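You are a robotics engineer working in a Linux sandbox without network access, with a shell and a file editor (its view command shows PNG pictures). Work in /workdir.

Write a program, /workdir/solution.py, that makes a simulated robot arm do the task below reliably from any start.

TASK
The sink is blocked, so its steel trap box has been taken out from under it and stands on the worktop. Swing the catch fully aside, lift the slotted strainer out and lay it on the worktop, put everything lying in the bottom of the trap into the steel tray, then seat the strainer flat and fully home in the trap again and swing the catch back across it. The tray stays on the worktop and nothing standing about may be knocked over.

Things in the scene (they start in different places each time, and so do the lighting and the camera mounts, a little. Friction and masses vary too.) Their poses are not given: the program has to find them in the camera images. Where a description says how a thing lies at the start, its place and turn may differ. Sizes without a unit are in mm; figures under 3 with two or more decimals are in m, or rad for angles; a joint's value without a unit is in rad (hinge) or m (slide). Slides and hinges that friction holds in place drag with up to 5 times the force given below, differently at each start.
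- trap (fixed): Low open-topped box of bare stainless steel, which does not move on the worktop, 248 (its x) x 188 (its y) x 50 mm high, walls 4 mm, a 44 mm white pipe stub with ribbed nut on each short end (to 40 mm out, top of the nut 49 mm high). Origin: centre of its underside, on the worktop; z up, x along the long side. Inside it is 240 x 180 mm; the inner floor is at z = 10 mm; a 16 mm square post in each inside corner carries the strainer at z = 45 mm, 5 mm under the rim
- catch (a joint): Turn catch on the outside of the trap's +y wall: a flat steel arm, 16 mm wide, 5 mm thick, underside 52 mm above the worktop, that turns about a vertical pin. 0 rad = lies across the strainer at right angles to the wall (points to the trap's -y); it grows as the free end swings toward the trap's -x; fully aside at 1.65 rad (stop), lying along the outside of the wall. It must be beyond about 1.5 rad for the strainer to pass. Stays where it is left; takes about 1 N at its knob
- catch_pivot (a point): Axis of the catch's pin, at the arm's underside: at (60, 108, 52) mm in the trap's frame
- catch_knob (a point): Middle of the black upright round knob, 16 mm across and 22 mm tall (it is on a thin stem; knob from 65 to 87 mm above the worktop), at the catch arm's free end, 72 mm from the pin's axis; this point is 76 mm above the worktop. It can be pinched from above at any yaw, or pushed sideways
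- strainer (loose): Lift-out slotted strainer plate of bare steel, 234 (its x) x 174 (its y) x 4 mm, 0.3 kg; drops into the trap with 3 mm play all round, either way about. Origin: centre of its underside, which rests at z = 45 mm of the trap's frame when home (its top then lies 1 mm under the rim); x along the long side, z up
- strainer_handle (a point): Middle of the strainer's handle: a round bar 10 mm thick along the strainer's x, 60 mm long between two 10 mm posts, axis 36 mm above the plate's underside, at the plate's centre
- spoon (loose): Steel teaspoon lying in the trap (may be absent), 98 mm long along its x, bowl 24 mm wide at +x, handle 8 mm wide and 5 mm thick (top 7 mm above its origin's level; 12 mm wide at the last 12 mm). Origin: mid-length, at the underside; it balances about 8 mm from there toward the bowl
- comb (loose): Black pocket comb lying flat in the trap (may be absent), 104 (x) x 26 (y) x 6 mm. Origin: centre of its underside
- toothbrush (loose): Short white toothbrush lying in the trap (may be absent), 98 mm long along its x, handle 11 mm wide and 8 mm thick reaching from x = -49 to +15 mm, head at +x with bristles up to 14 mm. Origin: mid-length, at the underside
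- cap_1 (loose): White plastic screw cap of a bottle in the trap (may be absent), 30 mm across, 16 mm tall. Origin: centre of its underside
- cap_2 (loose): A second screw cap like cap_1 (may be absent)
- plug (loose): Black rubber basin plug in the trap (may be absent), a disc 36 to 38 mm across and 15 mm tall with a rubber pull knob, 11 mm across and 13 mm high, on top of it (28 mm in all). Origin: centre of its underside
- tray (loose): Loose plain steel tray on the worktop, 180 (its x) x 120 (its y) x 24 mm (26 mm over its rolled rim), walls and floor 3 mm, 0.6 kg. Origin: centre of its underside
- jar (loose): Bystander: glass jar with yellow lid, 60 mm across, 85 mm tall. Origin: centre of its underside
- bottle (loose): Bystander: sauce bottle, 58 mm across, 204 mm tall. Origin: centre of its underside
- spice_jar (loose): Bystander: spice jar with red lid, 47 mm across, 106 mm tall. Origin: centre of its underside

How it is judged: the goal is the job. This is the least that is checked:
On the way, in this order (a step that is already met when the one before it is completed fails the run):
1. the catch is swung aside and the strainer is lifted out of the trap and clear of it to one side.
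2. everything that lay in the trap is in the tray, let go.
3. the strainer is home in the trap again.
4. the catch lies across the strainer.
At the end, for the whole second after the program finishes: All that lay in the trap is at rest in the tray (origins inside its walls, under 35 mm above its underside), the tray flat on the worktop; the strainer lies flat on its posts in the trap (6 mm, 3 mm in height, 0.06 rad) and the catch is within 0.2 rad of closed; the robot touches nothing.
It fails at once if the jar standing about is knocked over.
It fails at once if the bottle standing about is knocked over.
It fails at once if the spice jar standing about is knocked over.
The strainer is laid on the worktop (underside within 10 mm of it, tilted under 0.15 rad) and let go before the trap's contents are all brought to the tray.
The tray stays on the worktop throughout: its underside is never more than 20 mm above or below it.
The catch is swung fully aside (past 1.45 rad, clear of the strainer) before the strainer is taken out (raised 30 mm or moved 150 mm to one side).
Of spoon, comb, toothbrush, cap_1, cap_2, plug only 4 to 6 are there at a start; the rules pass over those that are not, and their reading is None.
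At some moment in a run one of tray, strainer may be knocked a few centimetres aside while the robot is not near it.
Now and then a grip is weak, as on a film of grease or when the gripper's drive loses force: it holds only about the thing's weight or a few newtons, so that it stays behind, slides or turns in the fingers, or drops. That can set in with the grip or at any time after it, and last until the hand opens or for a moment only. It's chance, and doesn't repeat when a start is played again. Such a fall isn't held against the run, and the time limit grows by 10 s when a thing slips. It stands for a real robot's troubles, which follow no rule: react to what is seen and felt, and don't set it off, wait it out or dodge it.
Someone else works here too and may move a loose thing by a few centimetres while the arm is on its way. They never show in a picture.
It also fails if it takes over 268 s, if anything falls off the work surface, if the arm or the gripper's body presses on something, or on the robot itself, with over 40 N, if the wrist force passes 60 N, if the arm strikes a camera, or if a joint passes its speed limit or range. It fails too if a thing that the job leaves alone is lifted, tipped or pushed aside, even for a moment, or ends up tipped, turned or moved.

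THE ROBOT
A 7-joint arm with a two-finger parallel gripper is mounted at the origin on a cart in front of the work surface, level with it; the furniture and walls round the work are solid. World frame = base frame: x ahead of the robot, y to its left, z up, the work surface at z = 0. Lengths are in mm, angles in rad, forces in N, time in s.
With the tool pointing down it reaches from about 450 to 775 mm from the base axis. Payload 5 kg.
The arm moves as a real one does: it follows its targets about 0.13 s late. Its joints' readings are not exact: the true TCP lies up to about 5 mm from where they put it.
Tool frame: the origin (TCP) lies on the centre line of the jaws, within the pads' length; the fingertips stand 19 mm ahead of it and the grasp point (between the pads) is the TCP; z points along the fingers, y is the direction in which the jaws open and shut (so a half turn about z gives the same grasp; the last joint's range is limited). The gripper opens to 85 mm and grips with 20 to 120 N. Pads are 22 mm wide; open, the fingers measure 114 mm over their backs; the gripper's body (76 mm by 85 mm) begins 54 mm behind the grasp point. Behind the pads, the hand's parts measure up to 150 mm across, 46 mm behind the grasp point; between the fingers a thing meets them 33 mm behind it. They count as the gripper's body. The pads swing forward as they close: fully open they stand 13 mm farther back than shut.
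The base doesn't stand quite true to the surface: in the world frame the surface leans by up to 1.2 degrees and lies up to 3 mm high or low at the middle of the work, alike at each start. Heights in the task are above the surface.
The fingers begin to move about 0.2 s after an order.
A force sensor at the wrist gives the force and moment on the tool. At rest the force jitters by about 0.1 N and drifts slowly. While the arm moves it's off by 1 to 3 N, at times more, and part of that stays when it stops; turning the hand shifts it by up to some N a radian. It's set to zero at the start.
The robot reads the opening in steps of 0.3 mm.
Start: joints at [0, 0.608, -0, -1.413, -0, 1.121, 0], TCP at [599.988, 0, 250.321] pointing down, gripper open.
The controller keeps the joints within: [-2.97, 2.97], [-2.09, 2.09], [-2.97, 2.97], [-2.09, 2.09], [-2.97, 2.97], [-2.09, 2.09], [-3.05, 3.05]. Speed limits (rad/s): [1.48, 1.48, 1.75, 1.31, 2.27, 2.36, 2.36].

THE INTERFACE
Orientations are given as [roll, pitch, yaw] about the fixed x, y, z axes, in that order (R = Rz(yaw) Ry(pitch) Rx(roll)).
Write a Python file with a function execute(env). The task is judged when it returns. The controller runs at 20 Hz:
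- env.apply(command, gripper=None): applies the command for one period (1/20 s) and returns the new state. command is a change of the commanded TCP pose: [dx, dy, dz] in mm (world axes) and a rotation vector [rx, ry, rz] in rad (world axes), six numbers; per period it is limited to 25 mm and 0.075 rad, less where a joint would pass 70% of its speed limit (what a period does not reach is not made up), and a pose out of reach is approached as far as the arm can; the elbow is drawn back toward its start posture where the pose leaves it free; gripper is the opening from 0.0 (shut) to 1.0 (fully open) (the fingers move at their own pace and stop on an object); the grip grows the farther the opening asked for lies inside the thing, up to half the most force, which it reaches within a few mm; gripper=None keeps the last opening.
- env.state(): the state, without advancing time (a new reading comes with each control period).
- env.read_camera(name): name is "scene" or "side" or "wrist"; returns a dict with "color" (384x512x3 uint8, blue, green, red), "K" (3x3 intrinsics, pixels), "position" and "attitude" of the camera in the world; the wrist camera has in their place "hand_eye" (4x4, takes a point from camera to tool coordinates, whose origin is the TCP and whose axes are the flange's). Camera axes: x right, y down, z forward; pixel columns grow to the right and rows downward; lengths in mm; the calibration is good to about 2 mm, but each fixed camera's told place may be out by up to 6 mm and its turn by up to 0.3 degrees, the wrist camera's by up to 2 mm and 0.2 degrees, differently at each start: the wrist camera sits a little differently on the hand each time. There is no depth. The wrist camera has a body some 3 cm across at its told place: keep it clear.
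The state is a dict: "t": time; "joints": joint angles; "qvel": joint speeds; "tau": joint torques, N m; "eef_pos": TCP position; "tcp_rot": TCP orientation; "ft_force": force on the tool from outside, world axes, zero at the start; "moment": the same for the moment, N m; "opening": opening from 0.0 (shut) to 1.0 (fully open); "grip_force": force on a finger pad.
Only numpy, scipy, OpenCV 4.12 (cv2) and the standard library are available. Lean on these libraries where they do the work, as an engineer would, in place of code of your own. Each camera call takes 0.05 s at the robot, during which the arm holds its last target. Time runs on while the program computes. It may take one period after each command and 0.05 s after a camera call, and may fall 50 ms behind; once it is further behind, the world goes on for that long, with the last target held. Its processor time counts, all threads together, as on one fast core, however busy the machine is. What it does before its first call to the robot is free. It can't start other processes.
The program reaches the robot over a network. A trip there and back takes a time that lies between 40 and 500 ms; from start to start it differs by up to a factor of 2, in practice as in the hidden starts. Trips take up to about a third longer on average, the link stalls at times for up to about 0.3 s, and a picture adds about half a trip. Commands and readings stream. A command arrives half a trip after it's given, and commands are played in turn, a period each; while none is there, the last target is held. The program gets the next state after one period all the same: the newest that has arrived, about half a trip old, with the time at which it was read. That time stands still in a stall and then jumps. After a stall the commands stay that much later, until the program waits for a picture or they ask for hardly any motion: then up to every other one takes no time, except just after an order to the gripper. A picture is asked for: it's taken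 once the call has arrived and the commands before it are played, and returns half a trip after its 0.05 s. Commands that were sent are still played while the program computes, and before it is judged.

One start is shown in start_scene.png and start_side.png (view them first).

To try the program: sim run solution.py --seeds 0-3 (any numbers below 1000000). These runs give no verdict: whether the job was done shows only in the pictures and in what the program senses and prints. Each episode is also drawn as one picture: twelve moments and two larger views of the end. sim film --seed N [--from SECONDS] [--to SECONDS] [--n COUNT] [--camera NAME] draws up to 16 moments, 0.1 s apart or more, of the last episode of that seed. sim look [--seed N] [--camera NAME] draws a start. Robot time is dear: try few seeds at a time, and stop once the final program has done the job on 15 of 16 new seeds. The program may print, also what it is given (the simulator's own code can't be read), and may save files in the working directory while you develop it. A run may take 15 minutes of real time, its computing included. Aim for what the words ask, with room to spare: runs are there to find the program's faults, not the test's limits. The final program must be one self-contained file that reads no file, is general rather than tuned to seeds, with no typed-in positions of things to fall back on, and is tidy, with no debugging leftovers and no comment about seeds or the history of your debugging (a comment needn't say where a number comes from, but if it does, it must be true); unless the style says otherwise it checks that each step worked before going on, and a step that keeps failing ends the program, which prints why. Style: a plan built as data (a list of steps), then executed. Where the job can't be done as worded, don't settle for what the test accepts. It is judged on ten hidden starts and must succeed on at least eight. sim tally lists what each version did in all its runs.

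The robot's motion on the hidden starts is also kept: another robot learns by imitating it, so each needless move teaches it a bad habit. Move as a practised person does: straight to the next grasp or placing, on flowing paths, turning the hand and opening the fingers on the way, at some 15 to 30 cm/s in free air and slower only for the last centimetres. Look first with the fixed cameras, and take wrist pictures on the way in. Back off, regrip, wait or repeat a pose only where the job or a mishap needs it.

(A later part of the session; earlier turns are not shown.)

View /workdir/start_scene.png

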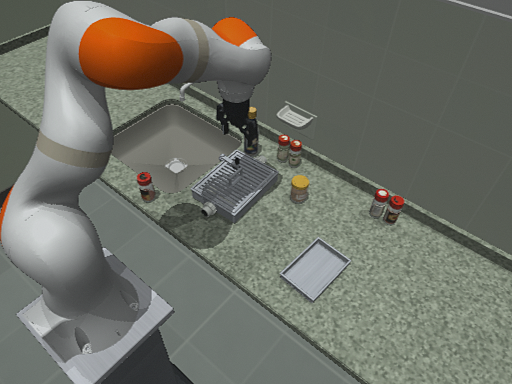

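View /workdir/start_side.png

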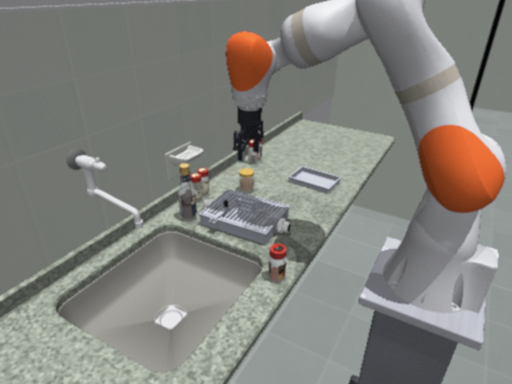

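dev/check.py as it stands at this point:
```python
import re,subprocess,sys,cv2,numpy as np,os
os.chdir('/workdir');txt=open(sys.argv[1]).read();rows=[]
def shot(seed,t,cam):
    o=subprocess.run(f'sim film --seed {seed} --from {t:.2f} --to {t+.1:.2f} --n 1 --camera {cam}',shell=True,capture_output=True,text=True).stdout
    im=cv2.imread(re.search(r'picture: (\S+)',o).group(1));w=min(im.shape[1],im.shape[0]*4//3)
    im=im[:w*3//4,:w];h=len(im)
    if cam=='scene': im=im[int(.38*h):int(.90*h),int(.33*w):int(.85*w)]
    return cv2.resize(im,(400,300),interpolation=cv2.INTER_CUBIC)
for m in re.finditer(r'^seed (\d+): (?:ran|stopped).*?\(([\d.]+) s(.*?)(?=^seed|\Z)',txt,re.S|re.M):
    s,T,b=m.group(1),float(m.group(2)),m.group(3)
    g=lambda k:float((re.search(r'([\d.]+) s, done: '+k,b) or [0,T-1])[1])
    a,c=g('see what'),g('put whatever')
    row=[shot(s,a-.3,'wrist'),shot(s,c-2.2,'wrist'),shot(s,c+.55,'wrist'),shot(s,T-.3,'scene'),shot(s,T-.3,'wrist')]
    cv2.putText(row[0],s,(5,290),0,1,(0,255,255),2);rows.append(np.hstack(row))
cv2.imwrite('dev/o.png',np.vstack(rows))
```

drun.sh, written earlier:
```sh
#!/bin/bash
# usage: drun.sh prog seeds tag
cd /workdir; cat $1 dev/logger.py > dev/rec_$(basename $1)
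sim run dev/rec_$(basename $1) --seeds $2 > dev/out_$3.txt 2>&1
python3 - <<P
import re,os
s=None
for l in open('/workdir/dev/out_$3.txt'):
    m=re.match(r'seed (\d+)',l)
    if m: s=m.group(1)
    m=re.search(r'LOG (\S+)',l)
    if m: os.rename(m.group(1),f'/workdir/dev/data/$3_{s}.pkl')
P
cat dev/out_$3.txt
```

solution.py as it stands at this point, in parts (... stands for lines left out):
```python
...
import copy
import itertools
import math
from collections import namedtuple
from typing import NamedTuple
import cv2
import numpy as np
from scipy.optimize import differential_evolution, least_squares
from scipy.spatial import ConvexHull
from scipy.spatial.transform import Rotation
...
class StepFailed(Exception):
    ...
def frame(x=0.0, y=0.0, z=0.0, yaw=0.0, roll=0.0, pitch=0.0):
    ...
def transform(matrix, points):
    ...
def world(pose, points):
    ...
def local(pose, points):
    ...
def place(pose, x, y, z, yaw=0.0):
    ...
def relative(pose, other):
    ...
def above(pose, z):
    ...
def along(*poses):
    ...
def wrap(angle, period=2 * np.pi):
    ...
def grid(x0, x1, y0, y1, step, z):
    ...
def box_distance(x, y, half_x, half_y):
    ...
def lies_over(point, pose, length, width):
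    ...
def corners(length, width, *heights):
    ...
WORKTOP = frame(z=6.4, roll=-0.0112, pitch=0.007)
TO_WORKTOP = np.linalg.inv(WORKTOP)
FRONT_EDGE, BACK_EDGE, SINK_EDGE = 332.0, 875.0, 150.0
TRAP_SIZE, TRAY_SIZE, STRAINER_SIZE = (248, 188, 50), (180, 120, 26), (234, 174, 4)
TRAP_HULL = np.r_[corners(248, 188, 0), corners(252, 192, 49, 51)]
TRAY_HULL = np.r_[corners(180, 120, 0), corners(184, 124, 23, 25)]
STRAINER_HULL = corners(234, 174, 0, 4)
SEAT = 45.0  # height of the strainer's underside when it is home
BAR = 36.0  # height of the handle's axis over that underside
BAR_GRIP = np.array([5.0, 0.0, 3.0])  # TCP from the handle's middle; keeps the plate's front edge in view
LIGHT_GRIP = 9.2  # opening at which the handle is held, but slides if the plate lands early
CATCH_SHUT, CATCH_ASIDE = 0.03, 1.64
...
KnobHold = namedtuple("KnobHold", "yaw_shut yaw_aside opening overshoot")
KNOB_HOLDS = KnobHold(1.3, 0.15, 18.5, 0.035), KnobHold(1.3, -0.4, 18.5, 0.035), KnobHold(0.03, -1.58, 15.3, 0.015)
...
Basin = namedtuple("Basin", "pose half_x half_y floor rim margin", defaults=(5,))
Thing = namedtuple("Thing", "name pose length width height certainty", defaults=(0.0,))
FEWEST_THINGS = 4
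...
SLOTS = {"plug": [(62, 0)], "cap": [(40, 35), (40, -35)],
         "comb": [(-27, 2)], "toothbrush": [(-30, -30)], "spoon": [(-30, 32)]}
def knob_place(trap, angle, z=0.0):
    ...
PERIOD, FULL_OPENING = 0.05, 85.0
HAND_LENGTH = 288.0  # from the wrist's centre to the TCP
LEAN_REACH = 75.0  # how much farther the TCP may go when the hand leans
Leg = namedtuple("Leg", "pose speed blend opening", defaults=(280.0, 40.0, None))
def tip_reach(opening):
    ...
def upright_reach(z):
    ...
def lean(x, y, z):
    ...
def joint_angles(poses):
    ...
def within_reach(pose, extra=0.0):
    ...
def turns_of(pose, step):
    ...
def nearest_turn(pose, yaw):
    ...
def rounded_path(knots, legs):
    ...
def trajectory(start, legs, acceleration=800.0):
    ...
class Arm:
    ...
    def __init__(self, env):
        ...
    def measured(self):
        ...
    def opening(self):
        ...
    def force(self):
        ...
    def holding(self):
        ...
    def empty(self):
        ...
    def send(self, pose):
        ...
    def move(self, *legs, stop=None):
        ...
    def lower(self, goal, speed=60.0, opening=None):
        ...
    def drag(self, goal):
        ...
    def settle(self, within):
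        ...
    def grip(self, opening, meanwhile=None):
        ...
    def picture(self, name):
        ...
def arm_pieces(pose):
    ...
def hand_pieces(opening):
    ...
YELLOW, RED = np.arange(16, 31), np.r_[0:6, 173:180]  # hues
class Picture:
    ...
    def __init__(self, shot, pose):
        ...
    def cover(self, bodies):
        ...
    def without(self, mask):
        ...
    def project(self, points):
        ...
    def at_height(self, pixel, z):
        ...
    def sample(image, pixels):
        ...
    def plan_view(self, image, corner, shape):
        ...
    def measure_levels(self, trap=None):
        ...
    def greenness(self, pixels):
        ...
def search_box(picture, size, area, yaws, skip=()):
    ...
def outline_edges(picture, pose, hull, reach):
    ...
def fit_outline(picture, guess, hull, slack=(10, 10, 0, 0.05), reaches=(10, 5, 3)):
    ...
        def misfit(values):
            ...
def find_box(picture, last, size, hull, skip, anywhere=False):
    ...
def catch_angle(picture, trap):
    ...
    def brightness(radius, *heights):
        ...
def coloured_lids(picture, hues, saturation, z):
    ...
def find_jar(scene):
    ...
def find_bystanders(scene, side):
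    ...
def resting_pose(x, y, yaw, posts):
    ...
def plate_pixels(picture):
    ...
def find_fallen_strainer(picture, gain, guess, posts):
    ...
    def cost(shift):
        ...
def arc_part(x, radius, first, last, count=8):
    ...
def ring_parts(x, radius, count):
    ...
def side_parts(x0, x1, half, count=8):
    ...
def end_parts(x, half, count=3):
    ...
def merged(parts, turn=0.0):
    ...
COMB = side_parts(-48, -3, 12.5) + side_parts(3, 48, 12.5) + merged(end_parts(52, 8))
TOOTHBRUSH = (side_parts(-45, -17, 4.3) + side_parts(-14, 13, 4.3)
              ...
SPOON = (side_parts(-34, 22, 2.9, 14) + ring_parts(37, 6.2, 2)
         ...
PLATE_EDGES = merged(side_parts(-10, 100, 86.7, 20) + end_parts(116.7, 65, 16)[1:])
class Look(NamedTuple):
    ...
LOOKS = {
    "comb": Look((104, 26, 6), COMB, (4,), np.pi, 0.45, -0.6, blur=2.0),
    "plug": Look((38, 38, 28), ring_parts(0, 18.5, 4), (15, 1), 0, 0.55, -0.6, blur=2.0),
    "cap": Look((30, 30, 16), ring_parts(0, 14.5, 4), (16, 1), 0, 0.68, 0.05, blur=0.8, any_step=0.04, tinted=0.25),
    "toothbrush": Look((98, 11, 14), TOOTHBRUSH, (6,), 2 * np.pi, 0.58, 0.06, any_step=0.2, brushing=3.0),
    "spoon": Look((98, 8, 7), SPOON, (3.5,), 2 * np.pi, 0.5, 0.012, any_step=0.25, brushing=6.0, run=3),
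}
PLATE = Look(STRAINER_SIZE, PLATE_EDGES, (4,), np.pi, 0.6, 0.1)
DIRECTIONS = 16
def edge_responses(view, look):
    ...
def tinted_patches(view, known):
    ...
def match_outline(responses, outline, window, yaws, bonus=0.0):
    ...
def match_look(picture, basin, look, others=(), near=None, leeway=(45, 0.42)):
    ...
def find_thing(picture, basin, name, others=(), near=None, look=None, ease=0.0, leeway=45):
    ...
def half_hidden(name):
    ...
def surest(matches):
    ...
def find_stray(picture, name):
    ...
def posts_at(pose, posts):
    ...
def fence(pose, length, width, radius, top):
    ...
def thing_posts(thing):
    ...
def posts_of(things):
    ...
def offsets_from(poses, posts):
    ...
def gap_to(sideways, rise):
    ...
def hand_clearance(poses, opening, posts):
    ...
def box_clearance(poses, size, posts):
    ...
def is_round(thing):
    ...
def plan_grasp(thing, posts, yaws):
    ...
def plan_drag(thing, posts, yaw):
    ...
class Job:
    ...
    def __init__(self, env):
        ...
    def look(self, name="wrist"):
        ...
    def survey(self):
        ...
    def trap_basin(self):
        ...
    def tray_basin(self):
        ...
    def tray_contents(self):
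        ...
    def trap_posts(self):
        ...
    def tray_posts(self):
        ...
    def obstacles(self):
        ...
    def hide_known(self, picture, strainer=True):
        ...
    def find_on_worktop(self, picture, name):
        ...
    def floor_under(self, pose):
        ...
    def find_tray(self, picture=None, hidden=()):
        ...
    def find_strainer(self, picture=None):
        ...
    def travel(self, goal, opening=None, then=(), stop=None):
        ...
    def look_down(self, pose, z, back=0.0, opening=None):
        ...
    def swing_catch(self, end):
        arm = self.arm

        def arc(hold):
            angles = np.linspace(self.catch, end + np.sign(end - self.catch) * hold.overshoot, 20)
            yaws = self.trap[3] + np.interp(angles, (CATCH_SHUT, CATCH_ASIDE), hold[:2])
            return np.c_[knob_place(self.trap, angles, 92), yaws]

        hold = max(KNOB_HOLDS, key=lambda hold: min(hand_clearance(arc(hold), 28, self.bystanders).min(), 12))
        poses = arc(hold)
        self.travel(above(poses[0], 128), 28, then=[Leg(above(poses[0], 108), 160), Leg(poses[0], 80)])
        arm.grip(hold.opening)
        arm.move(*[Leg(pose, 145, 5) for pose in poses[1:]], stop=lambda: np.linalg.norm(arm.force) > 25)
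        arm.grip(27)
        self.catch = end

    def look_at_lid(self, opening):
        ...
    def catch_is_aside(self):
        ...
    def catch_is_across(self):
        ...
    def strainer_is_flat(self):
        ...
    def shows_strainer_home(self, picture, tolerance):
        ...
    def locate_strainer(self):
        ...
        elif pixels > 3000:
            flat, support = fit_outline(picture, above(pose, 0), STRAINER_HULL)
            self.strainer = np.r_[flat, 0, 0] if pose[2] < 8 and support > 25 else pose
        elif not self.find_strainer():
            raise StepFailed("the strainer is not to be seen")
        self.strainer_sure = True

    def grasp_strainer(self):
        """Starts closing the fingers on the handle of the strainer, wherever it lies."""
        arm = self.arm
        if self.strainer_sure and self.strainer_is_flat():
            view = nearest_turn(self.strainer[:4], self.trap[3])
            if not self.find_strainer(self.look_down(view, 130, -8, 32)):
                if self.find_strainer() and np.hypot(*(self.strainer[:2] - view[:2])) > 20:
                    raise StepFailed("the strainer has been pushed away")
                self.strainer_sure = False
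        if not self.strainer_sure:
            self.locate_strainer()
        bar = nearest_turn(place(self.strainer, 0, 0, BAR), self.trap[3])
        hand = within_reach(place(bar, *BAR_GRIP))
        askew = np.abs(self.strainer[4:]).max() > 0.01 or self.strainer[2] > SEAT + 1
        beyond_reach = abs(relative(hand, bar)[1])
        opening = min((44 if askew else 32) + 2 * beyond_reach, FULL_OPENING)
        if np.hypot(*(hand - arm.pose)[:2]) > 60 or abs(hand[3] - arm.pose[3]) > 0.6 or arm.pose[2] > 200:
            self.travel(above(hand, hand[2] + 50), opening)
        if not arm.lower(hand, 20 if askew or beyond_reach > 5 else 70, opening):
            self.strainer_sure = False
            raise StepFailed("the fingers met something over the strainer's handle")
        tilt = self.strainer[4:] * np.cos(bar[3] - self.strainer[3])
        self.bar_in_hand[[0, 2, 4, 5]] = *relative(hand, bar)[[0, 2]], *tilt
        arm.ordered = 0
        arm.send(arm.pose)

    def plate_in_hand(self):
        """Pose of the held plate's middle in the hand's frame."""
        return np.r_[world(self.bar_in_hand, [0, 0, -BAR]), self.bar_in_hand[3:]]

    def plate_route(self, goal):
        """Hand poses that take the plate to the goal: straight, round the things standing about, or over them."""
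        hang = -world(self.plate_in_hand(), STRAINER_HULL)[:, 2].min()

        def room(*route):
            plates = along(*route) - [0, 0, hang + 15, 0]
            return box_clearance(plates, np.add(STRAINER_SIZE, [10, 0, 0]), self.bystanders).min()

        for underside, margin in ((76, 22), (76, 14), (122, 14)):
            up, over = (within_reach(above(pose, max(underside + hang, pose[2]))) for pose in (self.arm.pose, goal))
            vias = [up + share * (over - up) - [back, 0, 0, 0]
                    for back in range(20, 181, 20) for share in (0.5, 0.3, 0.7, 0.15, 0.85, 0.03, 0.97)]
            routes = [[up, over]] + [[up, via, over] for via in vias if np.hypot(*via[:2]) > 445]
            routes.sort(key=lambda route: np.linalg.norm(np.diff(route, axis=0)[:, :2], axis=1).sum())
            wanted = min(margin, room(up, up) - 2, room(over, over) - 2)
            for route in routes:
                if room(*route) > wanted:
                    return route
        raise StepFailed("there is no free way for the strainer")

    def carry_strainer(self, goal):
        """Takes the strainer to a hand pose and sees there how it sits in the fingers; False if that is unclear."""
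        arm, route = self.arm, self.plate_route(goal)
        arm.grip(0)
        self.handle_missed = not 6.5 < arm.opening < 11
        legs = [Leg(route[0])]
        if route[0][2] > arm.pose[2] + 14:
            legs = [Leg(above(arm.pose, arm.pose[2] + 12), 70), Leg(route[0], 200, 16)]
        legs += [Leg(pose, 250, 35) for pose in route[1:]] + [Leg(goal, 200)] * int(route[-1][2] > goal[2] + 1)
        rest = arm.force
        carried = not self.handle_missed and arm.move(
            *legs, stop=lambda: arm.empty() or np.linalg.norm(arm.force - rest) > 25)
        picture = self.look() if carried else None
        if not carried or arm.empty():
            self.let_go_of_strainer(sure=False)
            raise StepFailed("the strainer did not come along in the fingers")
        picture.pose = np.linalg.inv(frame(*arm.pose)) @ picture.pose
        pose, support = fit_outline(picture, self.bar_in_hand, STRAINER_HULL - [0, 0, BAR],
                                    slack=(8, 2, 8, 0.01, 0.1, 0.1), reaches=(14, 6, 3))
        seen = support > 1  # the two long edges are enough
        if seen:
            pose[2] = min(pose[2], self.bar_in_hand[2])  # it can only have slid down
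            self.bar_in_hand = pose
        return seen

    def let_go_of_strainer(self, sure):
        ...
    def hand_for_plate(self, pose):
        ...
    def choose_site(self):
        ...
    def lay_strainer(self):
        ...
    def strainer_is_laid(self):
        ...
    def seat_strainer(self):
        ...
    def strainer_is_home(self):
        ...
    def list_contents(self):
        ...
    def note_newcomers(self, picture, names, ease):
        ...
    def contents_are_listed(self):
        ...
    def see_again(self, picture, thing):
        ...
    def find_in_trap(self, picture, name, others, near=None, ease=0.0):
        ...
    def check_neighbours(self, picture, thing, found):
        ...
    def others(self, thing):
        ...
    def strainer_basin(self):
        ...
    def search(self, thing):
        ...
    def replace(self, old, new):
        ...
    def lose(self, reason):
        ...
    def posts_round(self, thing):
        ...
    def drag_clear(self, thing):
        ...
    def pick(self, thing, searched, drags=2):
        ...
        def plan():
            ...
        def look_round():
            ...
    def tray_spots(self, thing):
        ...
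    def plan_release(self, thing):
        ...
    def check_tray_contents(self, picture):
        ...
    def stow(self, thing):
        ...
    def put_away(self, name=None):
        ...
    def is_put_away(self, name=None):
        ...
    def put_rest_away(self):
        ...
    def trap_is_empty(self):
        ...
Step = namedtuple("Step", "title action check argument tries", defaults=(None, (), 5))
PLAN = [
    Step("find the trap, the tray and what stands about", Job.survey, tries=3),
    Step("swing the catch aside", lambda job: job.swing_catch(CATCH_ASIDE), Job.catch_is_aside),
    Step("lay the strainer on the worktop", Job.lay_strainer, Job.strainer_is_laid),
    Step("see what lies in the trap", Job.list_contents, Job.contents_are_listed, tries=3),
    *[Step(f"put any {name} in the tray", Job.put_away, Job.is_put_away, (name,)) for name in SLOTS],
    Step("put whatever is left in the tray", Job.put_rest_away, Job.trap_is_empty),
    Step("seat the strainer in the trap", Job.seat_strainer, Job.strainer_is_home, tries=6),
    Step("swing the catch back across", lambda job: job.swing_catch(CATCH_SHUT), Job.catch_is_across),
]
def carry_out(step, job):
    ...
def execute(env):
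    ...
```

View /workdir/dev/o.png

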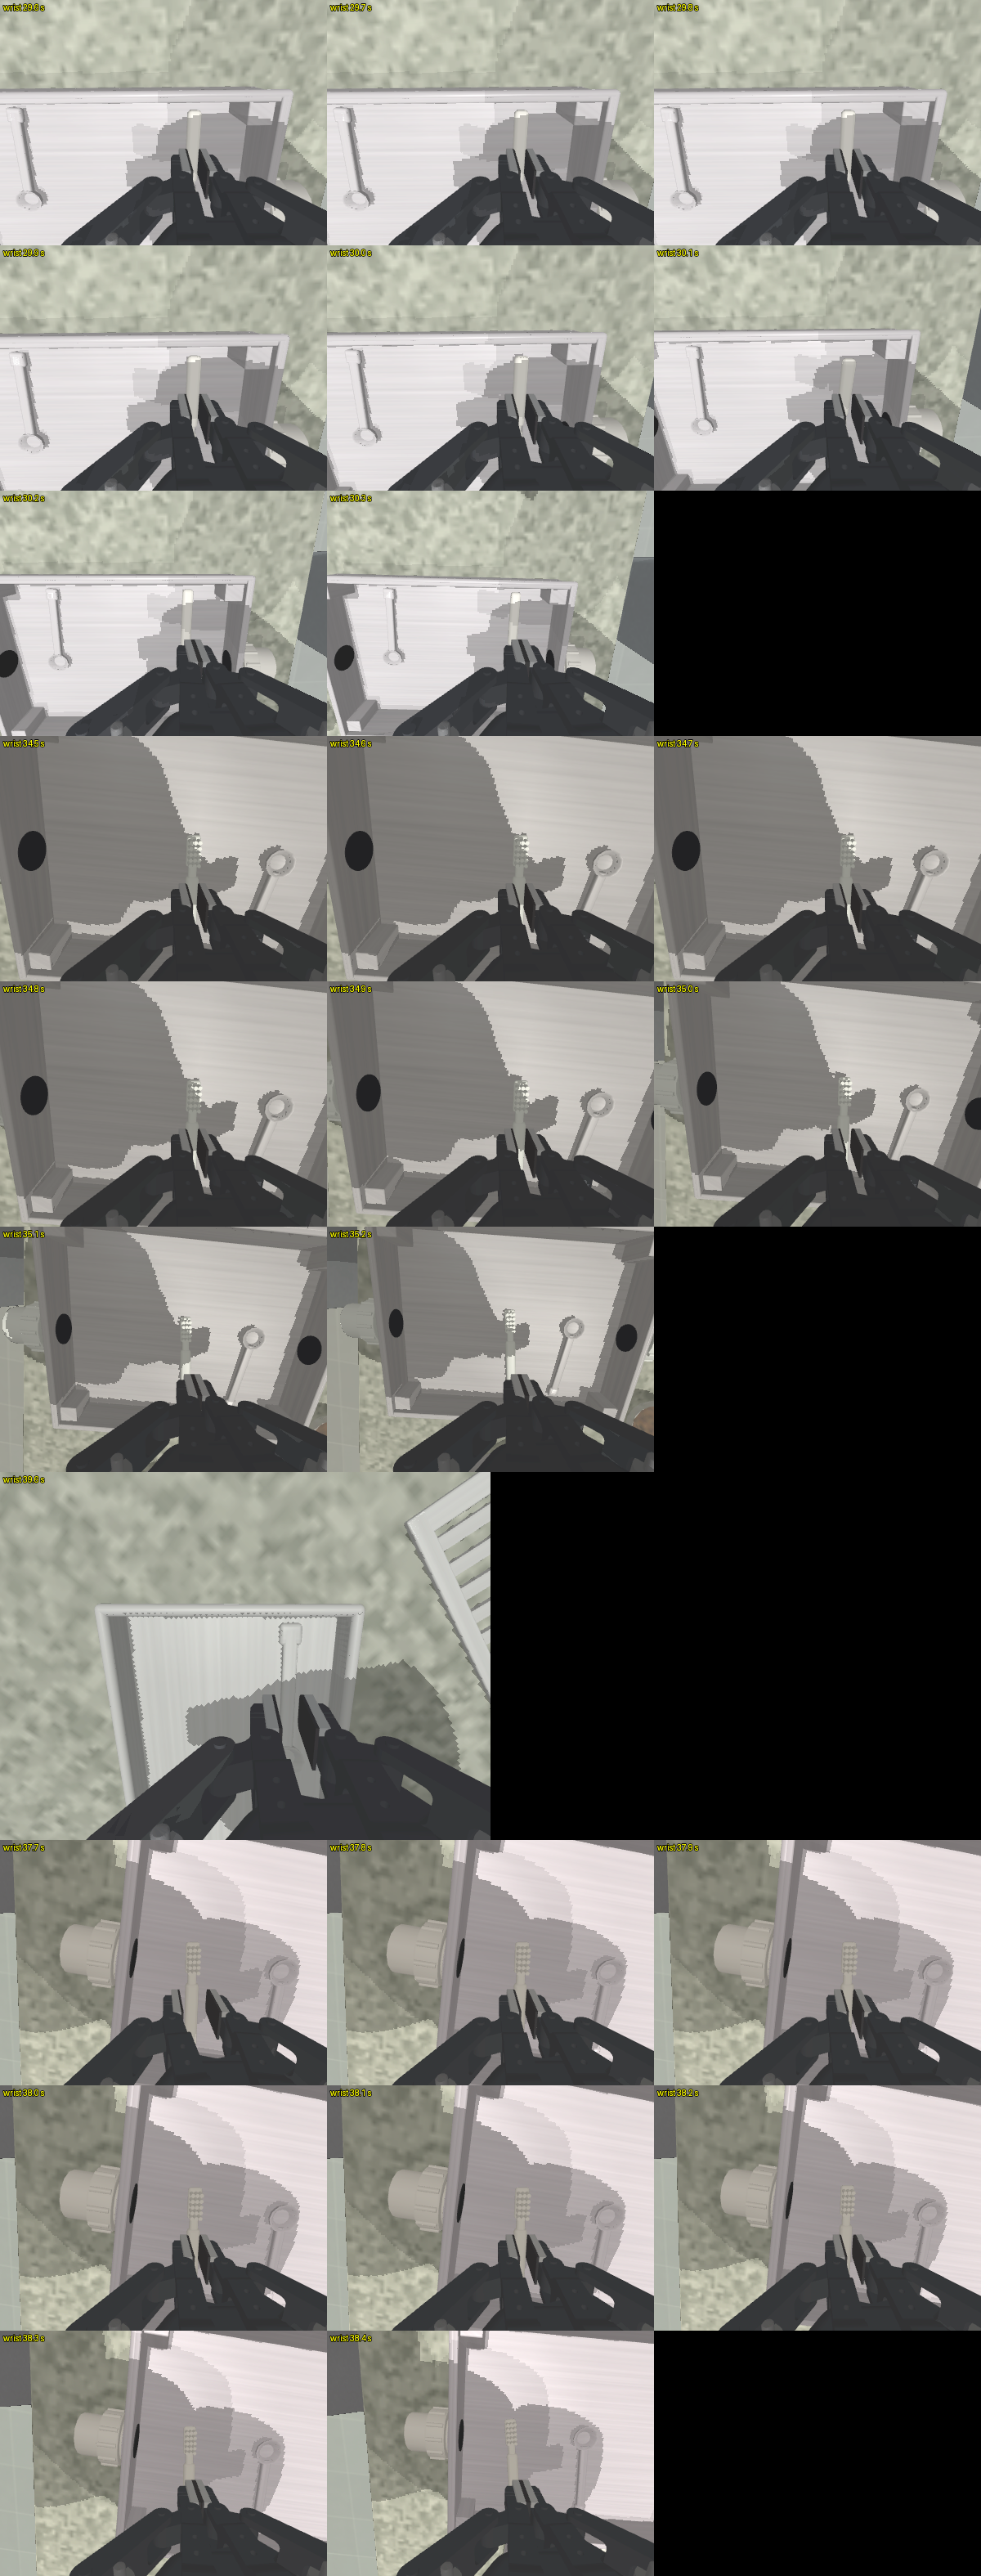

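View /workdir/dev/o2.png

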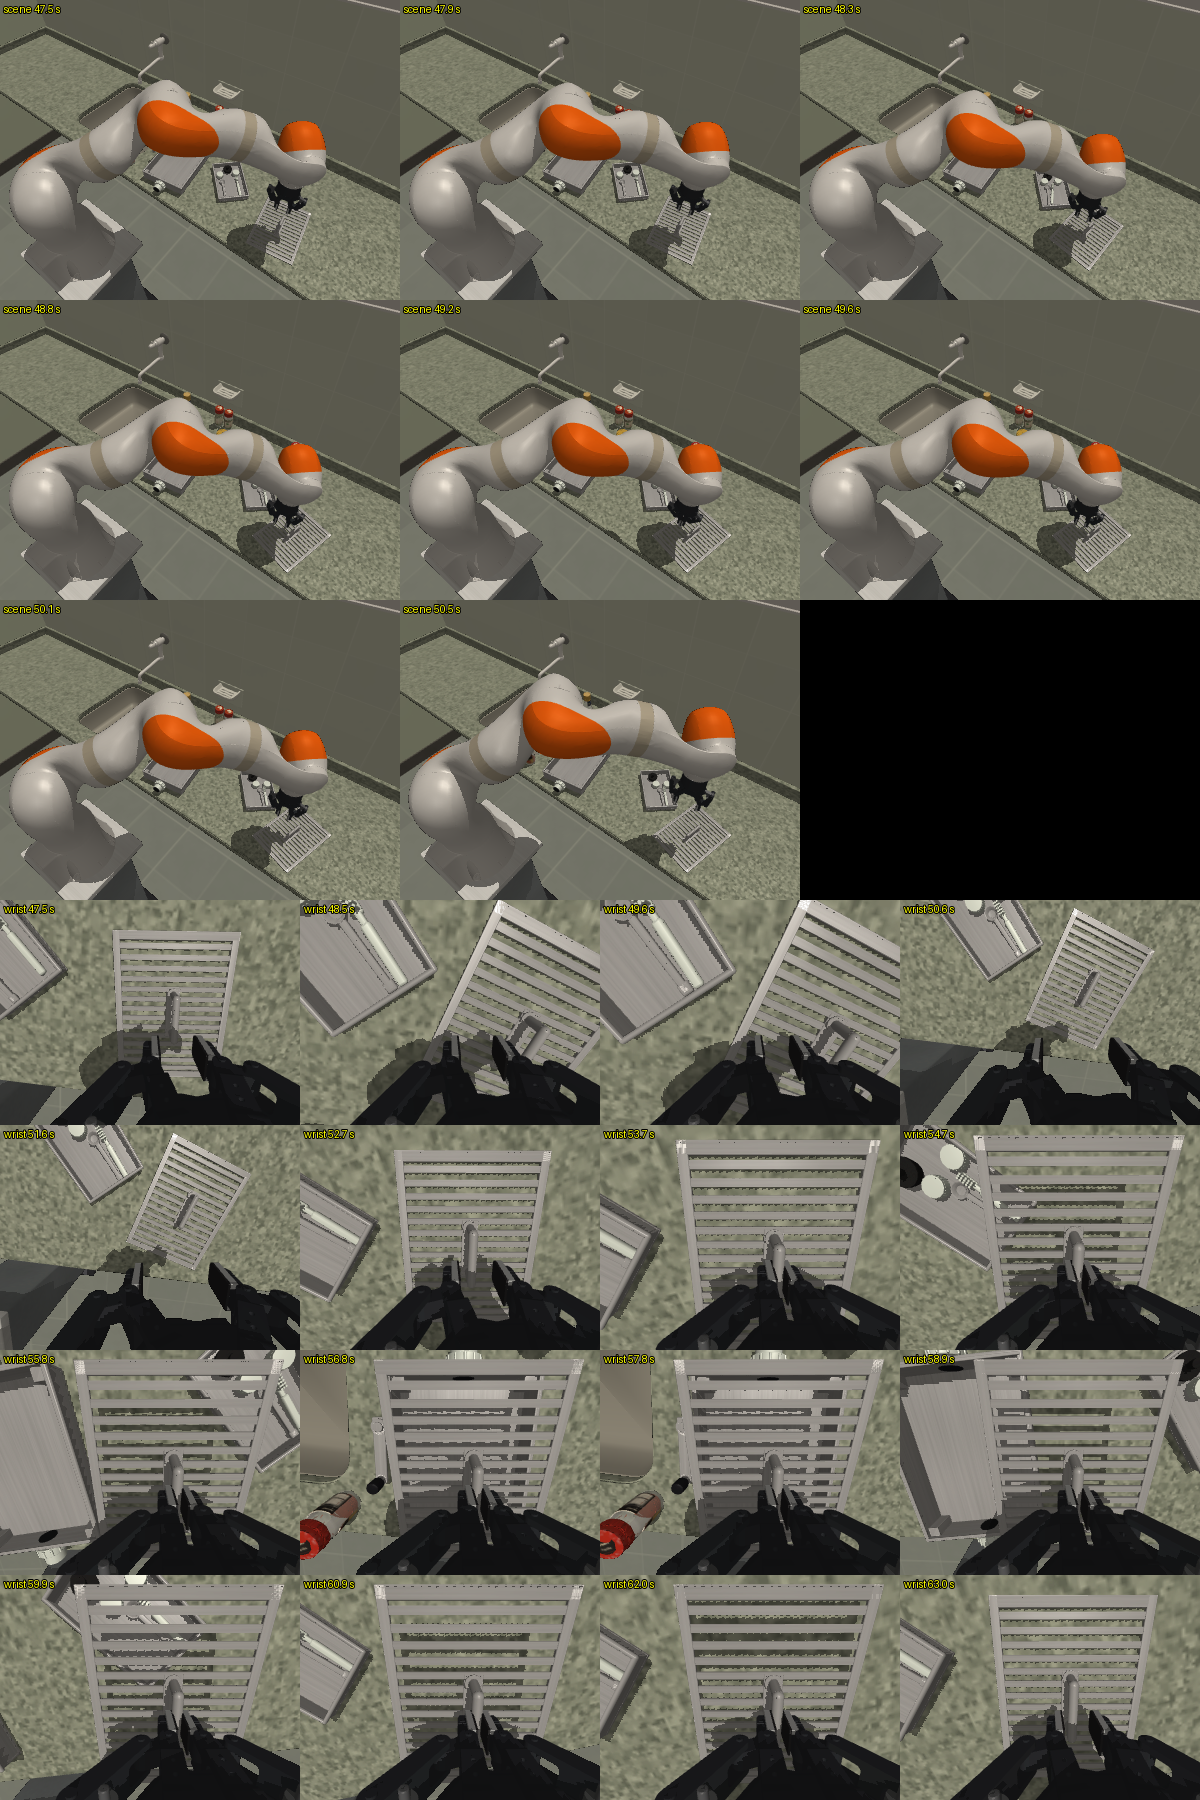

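```bash
cd /workdir; F='done: (put|find|see|swing the catch as|lay|seat)|printed|drawn'; sim run solution.py --seeds 216-219 > dev/x2.txt 2>&1; grep -vE "$F" dev/x2.txt; python3 dev/check.py dev/x2.txt
```

View /workdir/dev/o.png

```text
seed 216: stopped at 49.32 s: the force at the wrist passed 60 N (49.32 s, 1.27 s of it while the program computed)
  peaks (forces smoothed over 0.04 s; joint_speed as a share of its limit): {'wrist_N': 68.34, 'joint_speed': 0.56}; upsets: ['strainer knocked at 15.8 s', 'tray was moved 17 mm at 20.0 s']
    7.6 s, lay the strainer on the worktop: the strainer did not come along in the fingers
seed 217: ran (70.17 s, 0.5 s of it while the program computed)
  peaks (forces smoothed over 0.04 s; joint_speed as a share of its limit): {'wrist_N': 15.65, 'joint_speed': 0.57}; upsets: ['tray knocked at 17.3 s']
    68.8 s, done: swing the catch back across
seed 218: ran (57.6 s, 0.2 s of it while the program computed)
  peaks (forces smoothed over 0.04 s; joint_speed as a share of its limit): {'wrist_N': 20.43, 'joint_speed': 0.57}; upsets: ['tray was moved 30 mm at 8.4 s', 'strainer knocked at 13.3 s']
    56.3 s, done: swing the catch back across
seed 219: ran (61.11 s, 0.32 s of it while the program computed)
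  peaks (forces smoothed over 0.04 s; joint_speed as a share of its limit): {'wrist_N': 17.06, 'joint_speed': 0.57}; upsets: ['tray was moved 19 mm at 2.1 s', 'strainer knocked at 13.2 s']
    35.1 s, put any toothbrush in the tray: the toothbrush stayed behind
    59.8 s, done: swing the catch back across
4 run
```

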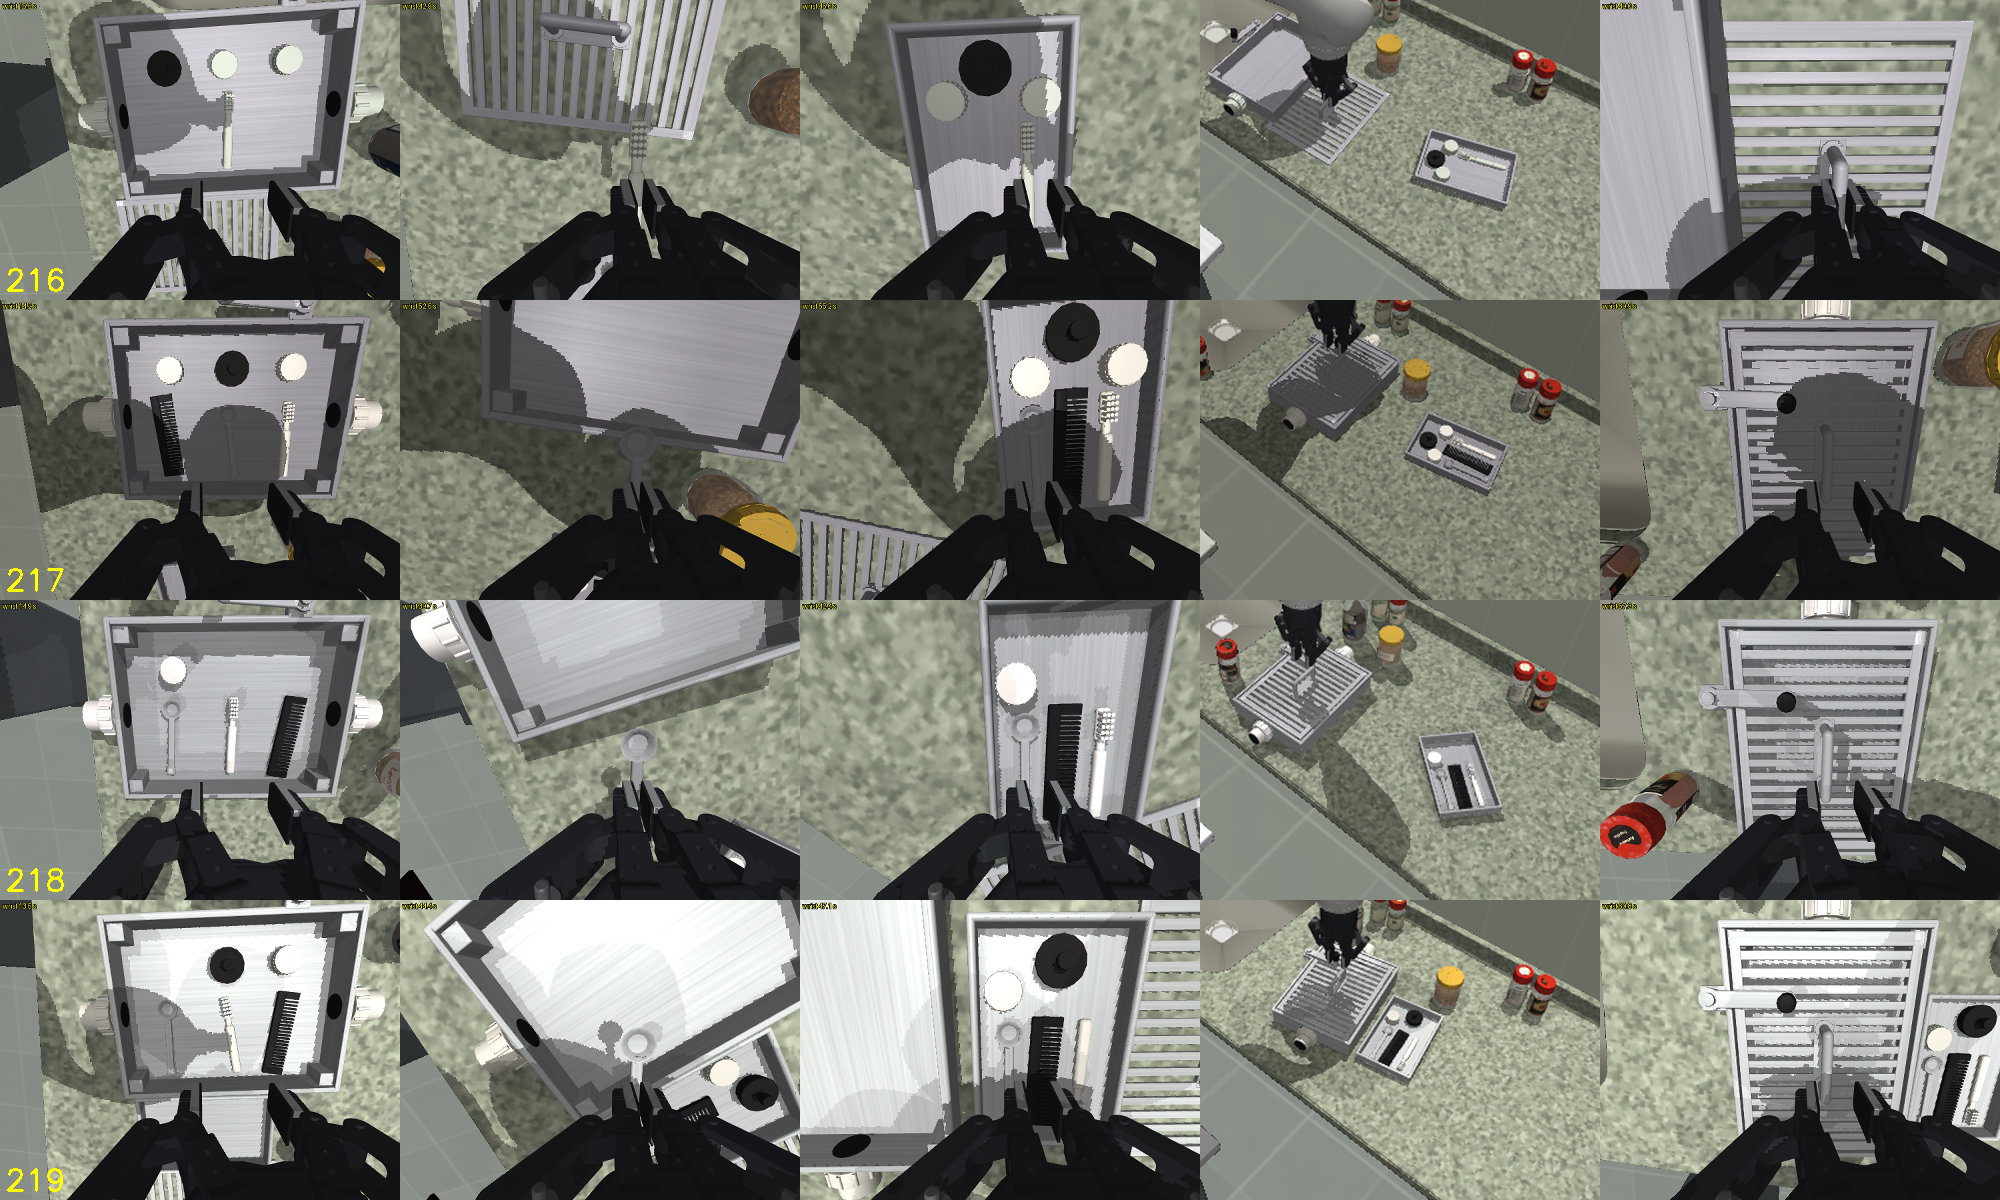

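```bash
cd /workdir; python3 - <<'E'
import subprocess,re,cv2,numpy as np
def film(seed,a,b,n,cam):
    o=subprocess.run(f'sim film --seed {seed} --from {a} --to {b} --n {n} --camera {cam}',shell=True,capture_output=True,text=True).stdout
    return cv2.imread(re.search(r'picture: (\S+)',o).group(1))
cv2.imwrite('dev/o.png',np.vstack([film(216,48.2,49.3,12,'wrist'),film(216,14,16.5,3,'scene'),film(216,47.2,49.3,3,'wrist')]))
E
grep -A14 "seed 216" dev/x2.txt
```

View /workdir/dev/o.png

```text
seed 216: stopped at 49.32 s: the force at the wrist passed 60 N (49.32 s, 1.27 s of it while the program computed)
  peaks (forces smoothed over 0.04 s; joint_speed as a share of its limit): {'wrist_N': 68.34, 'joint_speed': 0.56}; upsets: ['strainer knocked at 15.8 s', 'tray was moved 17 mm at 20.0 s']
  printed:
    0.4 s, done: find the trap, the tray and what stands about
    5.5 s, done: swing the catch aside
    7.6 s, lay the strainer on the worktop: the strainer did not come along in the fingers
    13.8 s, done: lay the strainer on the worktop
    15.8 s, done: see what lies in the trap
    22.2 s, done: put any plug in the tray
    37.6 s, done: put any cap in the tray
    37.6 s, done: put any comb in the tray
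    45.1 s, done: put any toothbrush in the tray
    45.1 s, done: put any spoon in the tray
    45.1 s, done: put whatever is left in the tray
seed 217: ran (70.17 s, 0.5 s of it while the program computed)
--
seed 216 drawn, picture: /workdir/pics/film_110_216.png
seed 217 drawn, picture: /workdir/pics/film_110_217.png
seed 218 drawn, picture: /workdir/pics/film_110_218.png
seed 219 drawn, picture: /workdir/pics/film_110_219.png
4 run
```

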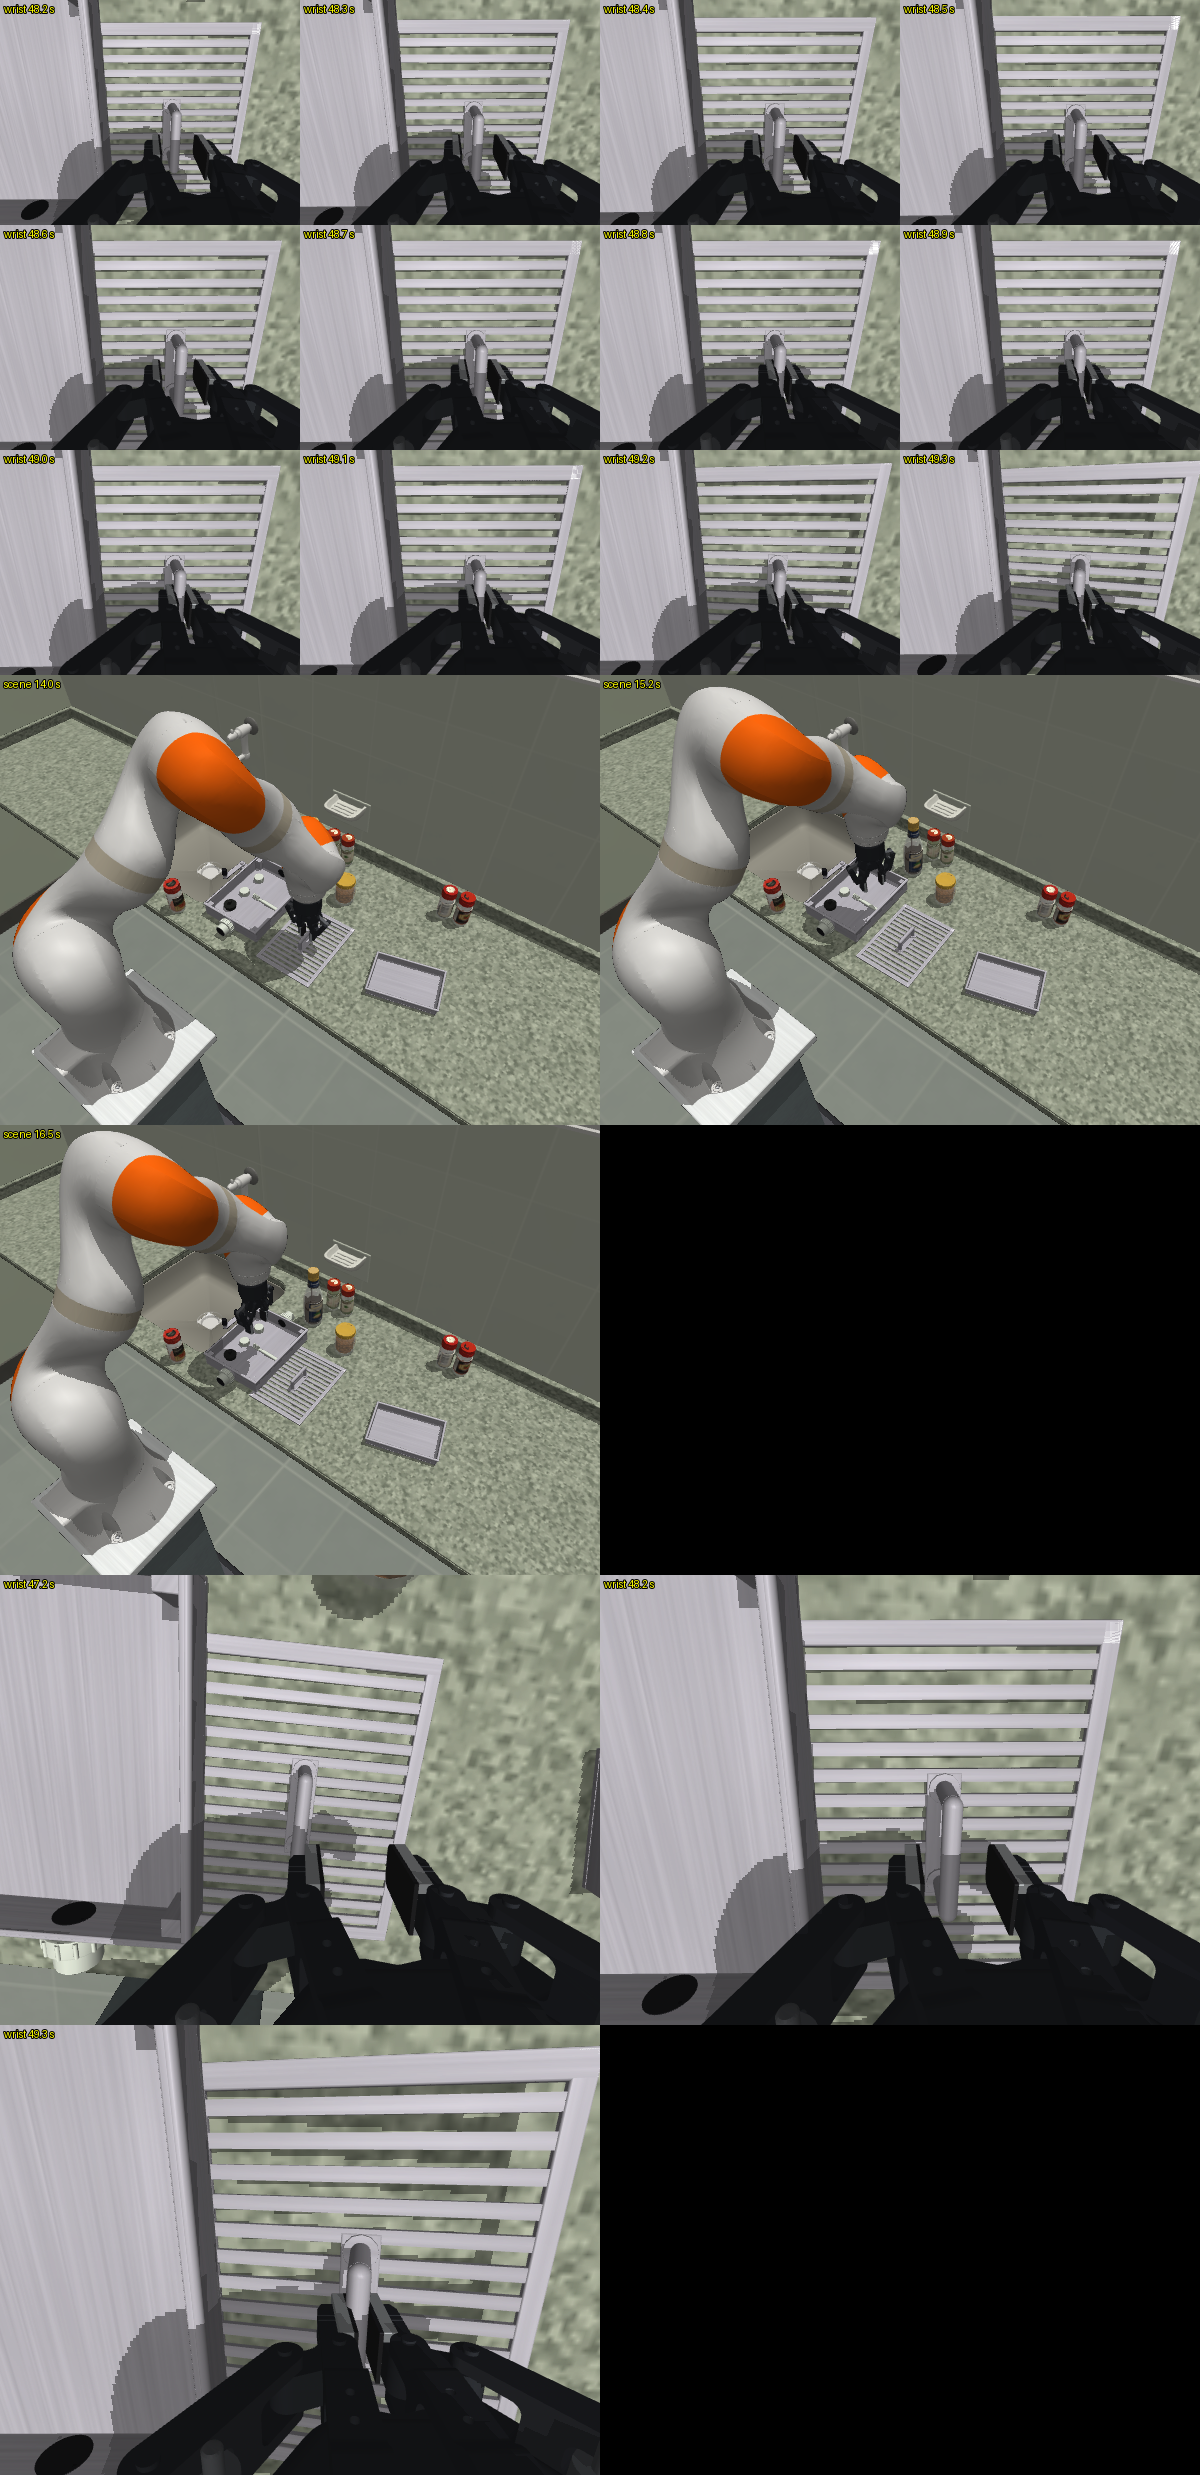

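```bash
cd /workdir; cp solution.py dev/solution_v28.py; cat > dev/patch4.py <<'E'
s=open('/workdir/dev/solution_v28.py').read()
def rep(a,b):
    global s
    assert s.count(a)==1,(s.count(a),a)
    s=s.replace(a,b)
rep('''    def grasp_strainer(self):
''','''    def sidestep(self):
        """The small shift that frees the strainer if it lies against something, where it would wedge when lifted."""
        if not self.strainer_is_flat():
            return np.zeros(4)
        shifts = np.pad(grid(-14, 15, -14, 15, 2, 0).reshape(-1, 3), ((0, 0), (0, 1)))
        posts = np.r_[self.trap_posts(), self.tray_posts(), self.bystanders]
        gaps = box_clearance(self.strainer[:4] + shifts, STRAINER_SIZE, posts)
        return shifts[np.argmin(np.linalg.norm(shifts, axis=1) + 3 * np.maximum(10 - gaps, 0))]

    def grasp_strainer(self):
''')
rep('''        if np.hypot(*(hand - arm.pose)[:2]) > 60 or abs(hand[3] - arm.pose[3]) > 0.6 or arm.pose[2] > 200:
''','''        hand += 0.3 * self.sidestep()  # the closing fingers then draw it away from what it touches
        if np.hypot(*(hand - arm.pose)[:2]) > 60 or abs(hand[3] - arm.pose[3]) > 0.6 or arm.pose[2] > 200:
''')
rep('''    def plate_route(self, goal):
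''','''    def plate_route(self, start, goal):
''')
rep("max(underside + hang, pose[2]))) for pose in (self.arm.pose, goal))","max(underside + hang, pose[2]))) for pose in (start, goal))")
rep('''        arm, route = self.arm, self.plate_route(goal)
''','''        arm = self.arm
        start = arm.pose + self.sidestep() * (arm.pose[2] < BAR + 10)
        route = self.plate_route(start, goal)
''')
rep("legs = [Leg(above(arm.pose, arm.pose[2] + 12), 70), Leg(route[0], 200, 16)]","legs = [Leg(above(start, start[2] + 12), 70), Leg(route[0], 200, 16)]")
open('/workdir/solution.py','w').write(s)
E
python3 dev/patch4.py; awk 'length>120' solution.py; python3 - <<'E'
import sys,time,numpy as np; sys.path.insert(0,'/workdir'); import solution as S
j=S.Job.__new__(S.Job); j.trap=np.array([570,-30,0,.1]); j.catch=1.64; j.tray=np.array([620,-480,0,1.]); j.bystanders=np.array([[760,-200,31,85.]])
for y in (-181,-186,-192,-200):
    j.strainer=np.r_[S.place(j.trap,0,y,0),0,0]; t=time.time(); print(y,j.sidestep(),round(time.time()-t,4))
E
dev/drun.sh solution.py 216 t
```

```text
-181 [  0. -12.   0.   0.] 0.0037
-186 [ 2. -6.  0.  0.] 0.0028
-192 [0. 0. 0. 0.] 0.0033
-200 [0. 0. 0. 0.] 0.0036
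seed 216: ran (55.14 s, 1.13 s of it while the program computed)
  peaks (forces smoothed over 0.04 s; joint_speed as a share of its limit): {'wrist_N': 20.5, 'joint_speed': 0.56}; upsets: ['tray was moved 17 mm at 15.8 s', 'strainer knocked at 16.4 s']
  printed:
    0.4 s, done: find the trap, the tray and what stands about
    5.5 s, done: swing the catch aside
    9.7 s, done: lay the strainer on the worktop
    11.6 s, done: see what lies in the trap
    LOG /workdir/dev/data/r_8820.pkl
    18.0 s, done: put any plug in the tray
    33.4 s, done: put any cap in the tray
    33.4 s, done: put any comb in the tray
    41.0 s, done: put any toothbrush in the tray
    41.0 s, done: put any spoon in the tray
    41.0 s, done: put whatever is left in the tray
    48.8 s, done: seat the strainer in the trap
    53.8 s, done: swing the catch back across
    LOG /workdir/dev/data/r_8820.pkl
seed 216 drawn, picture: /workdir/pics/film_111_216.png
1 run
```

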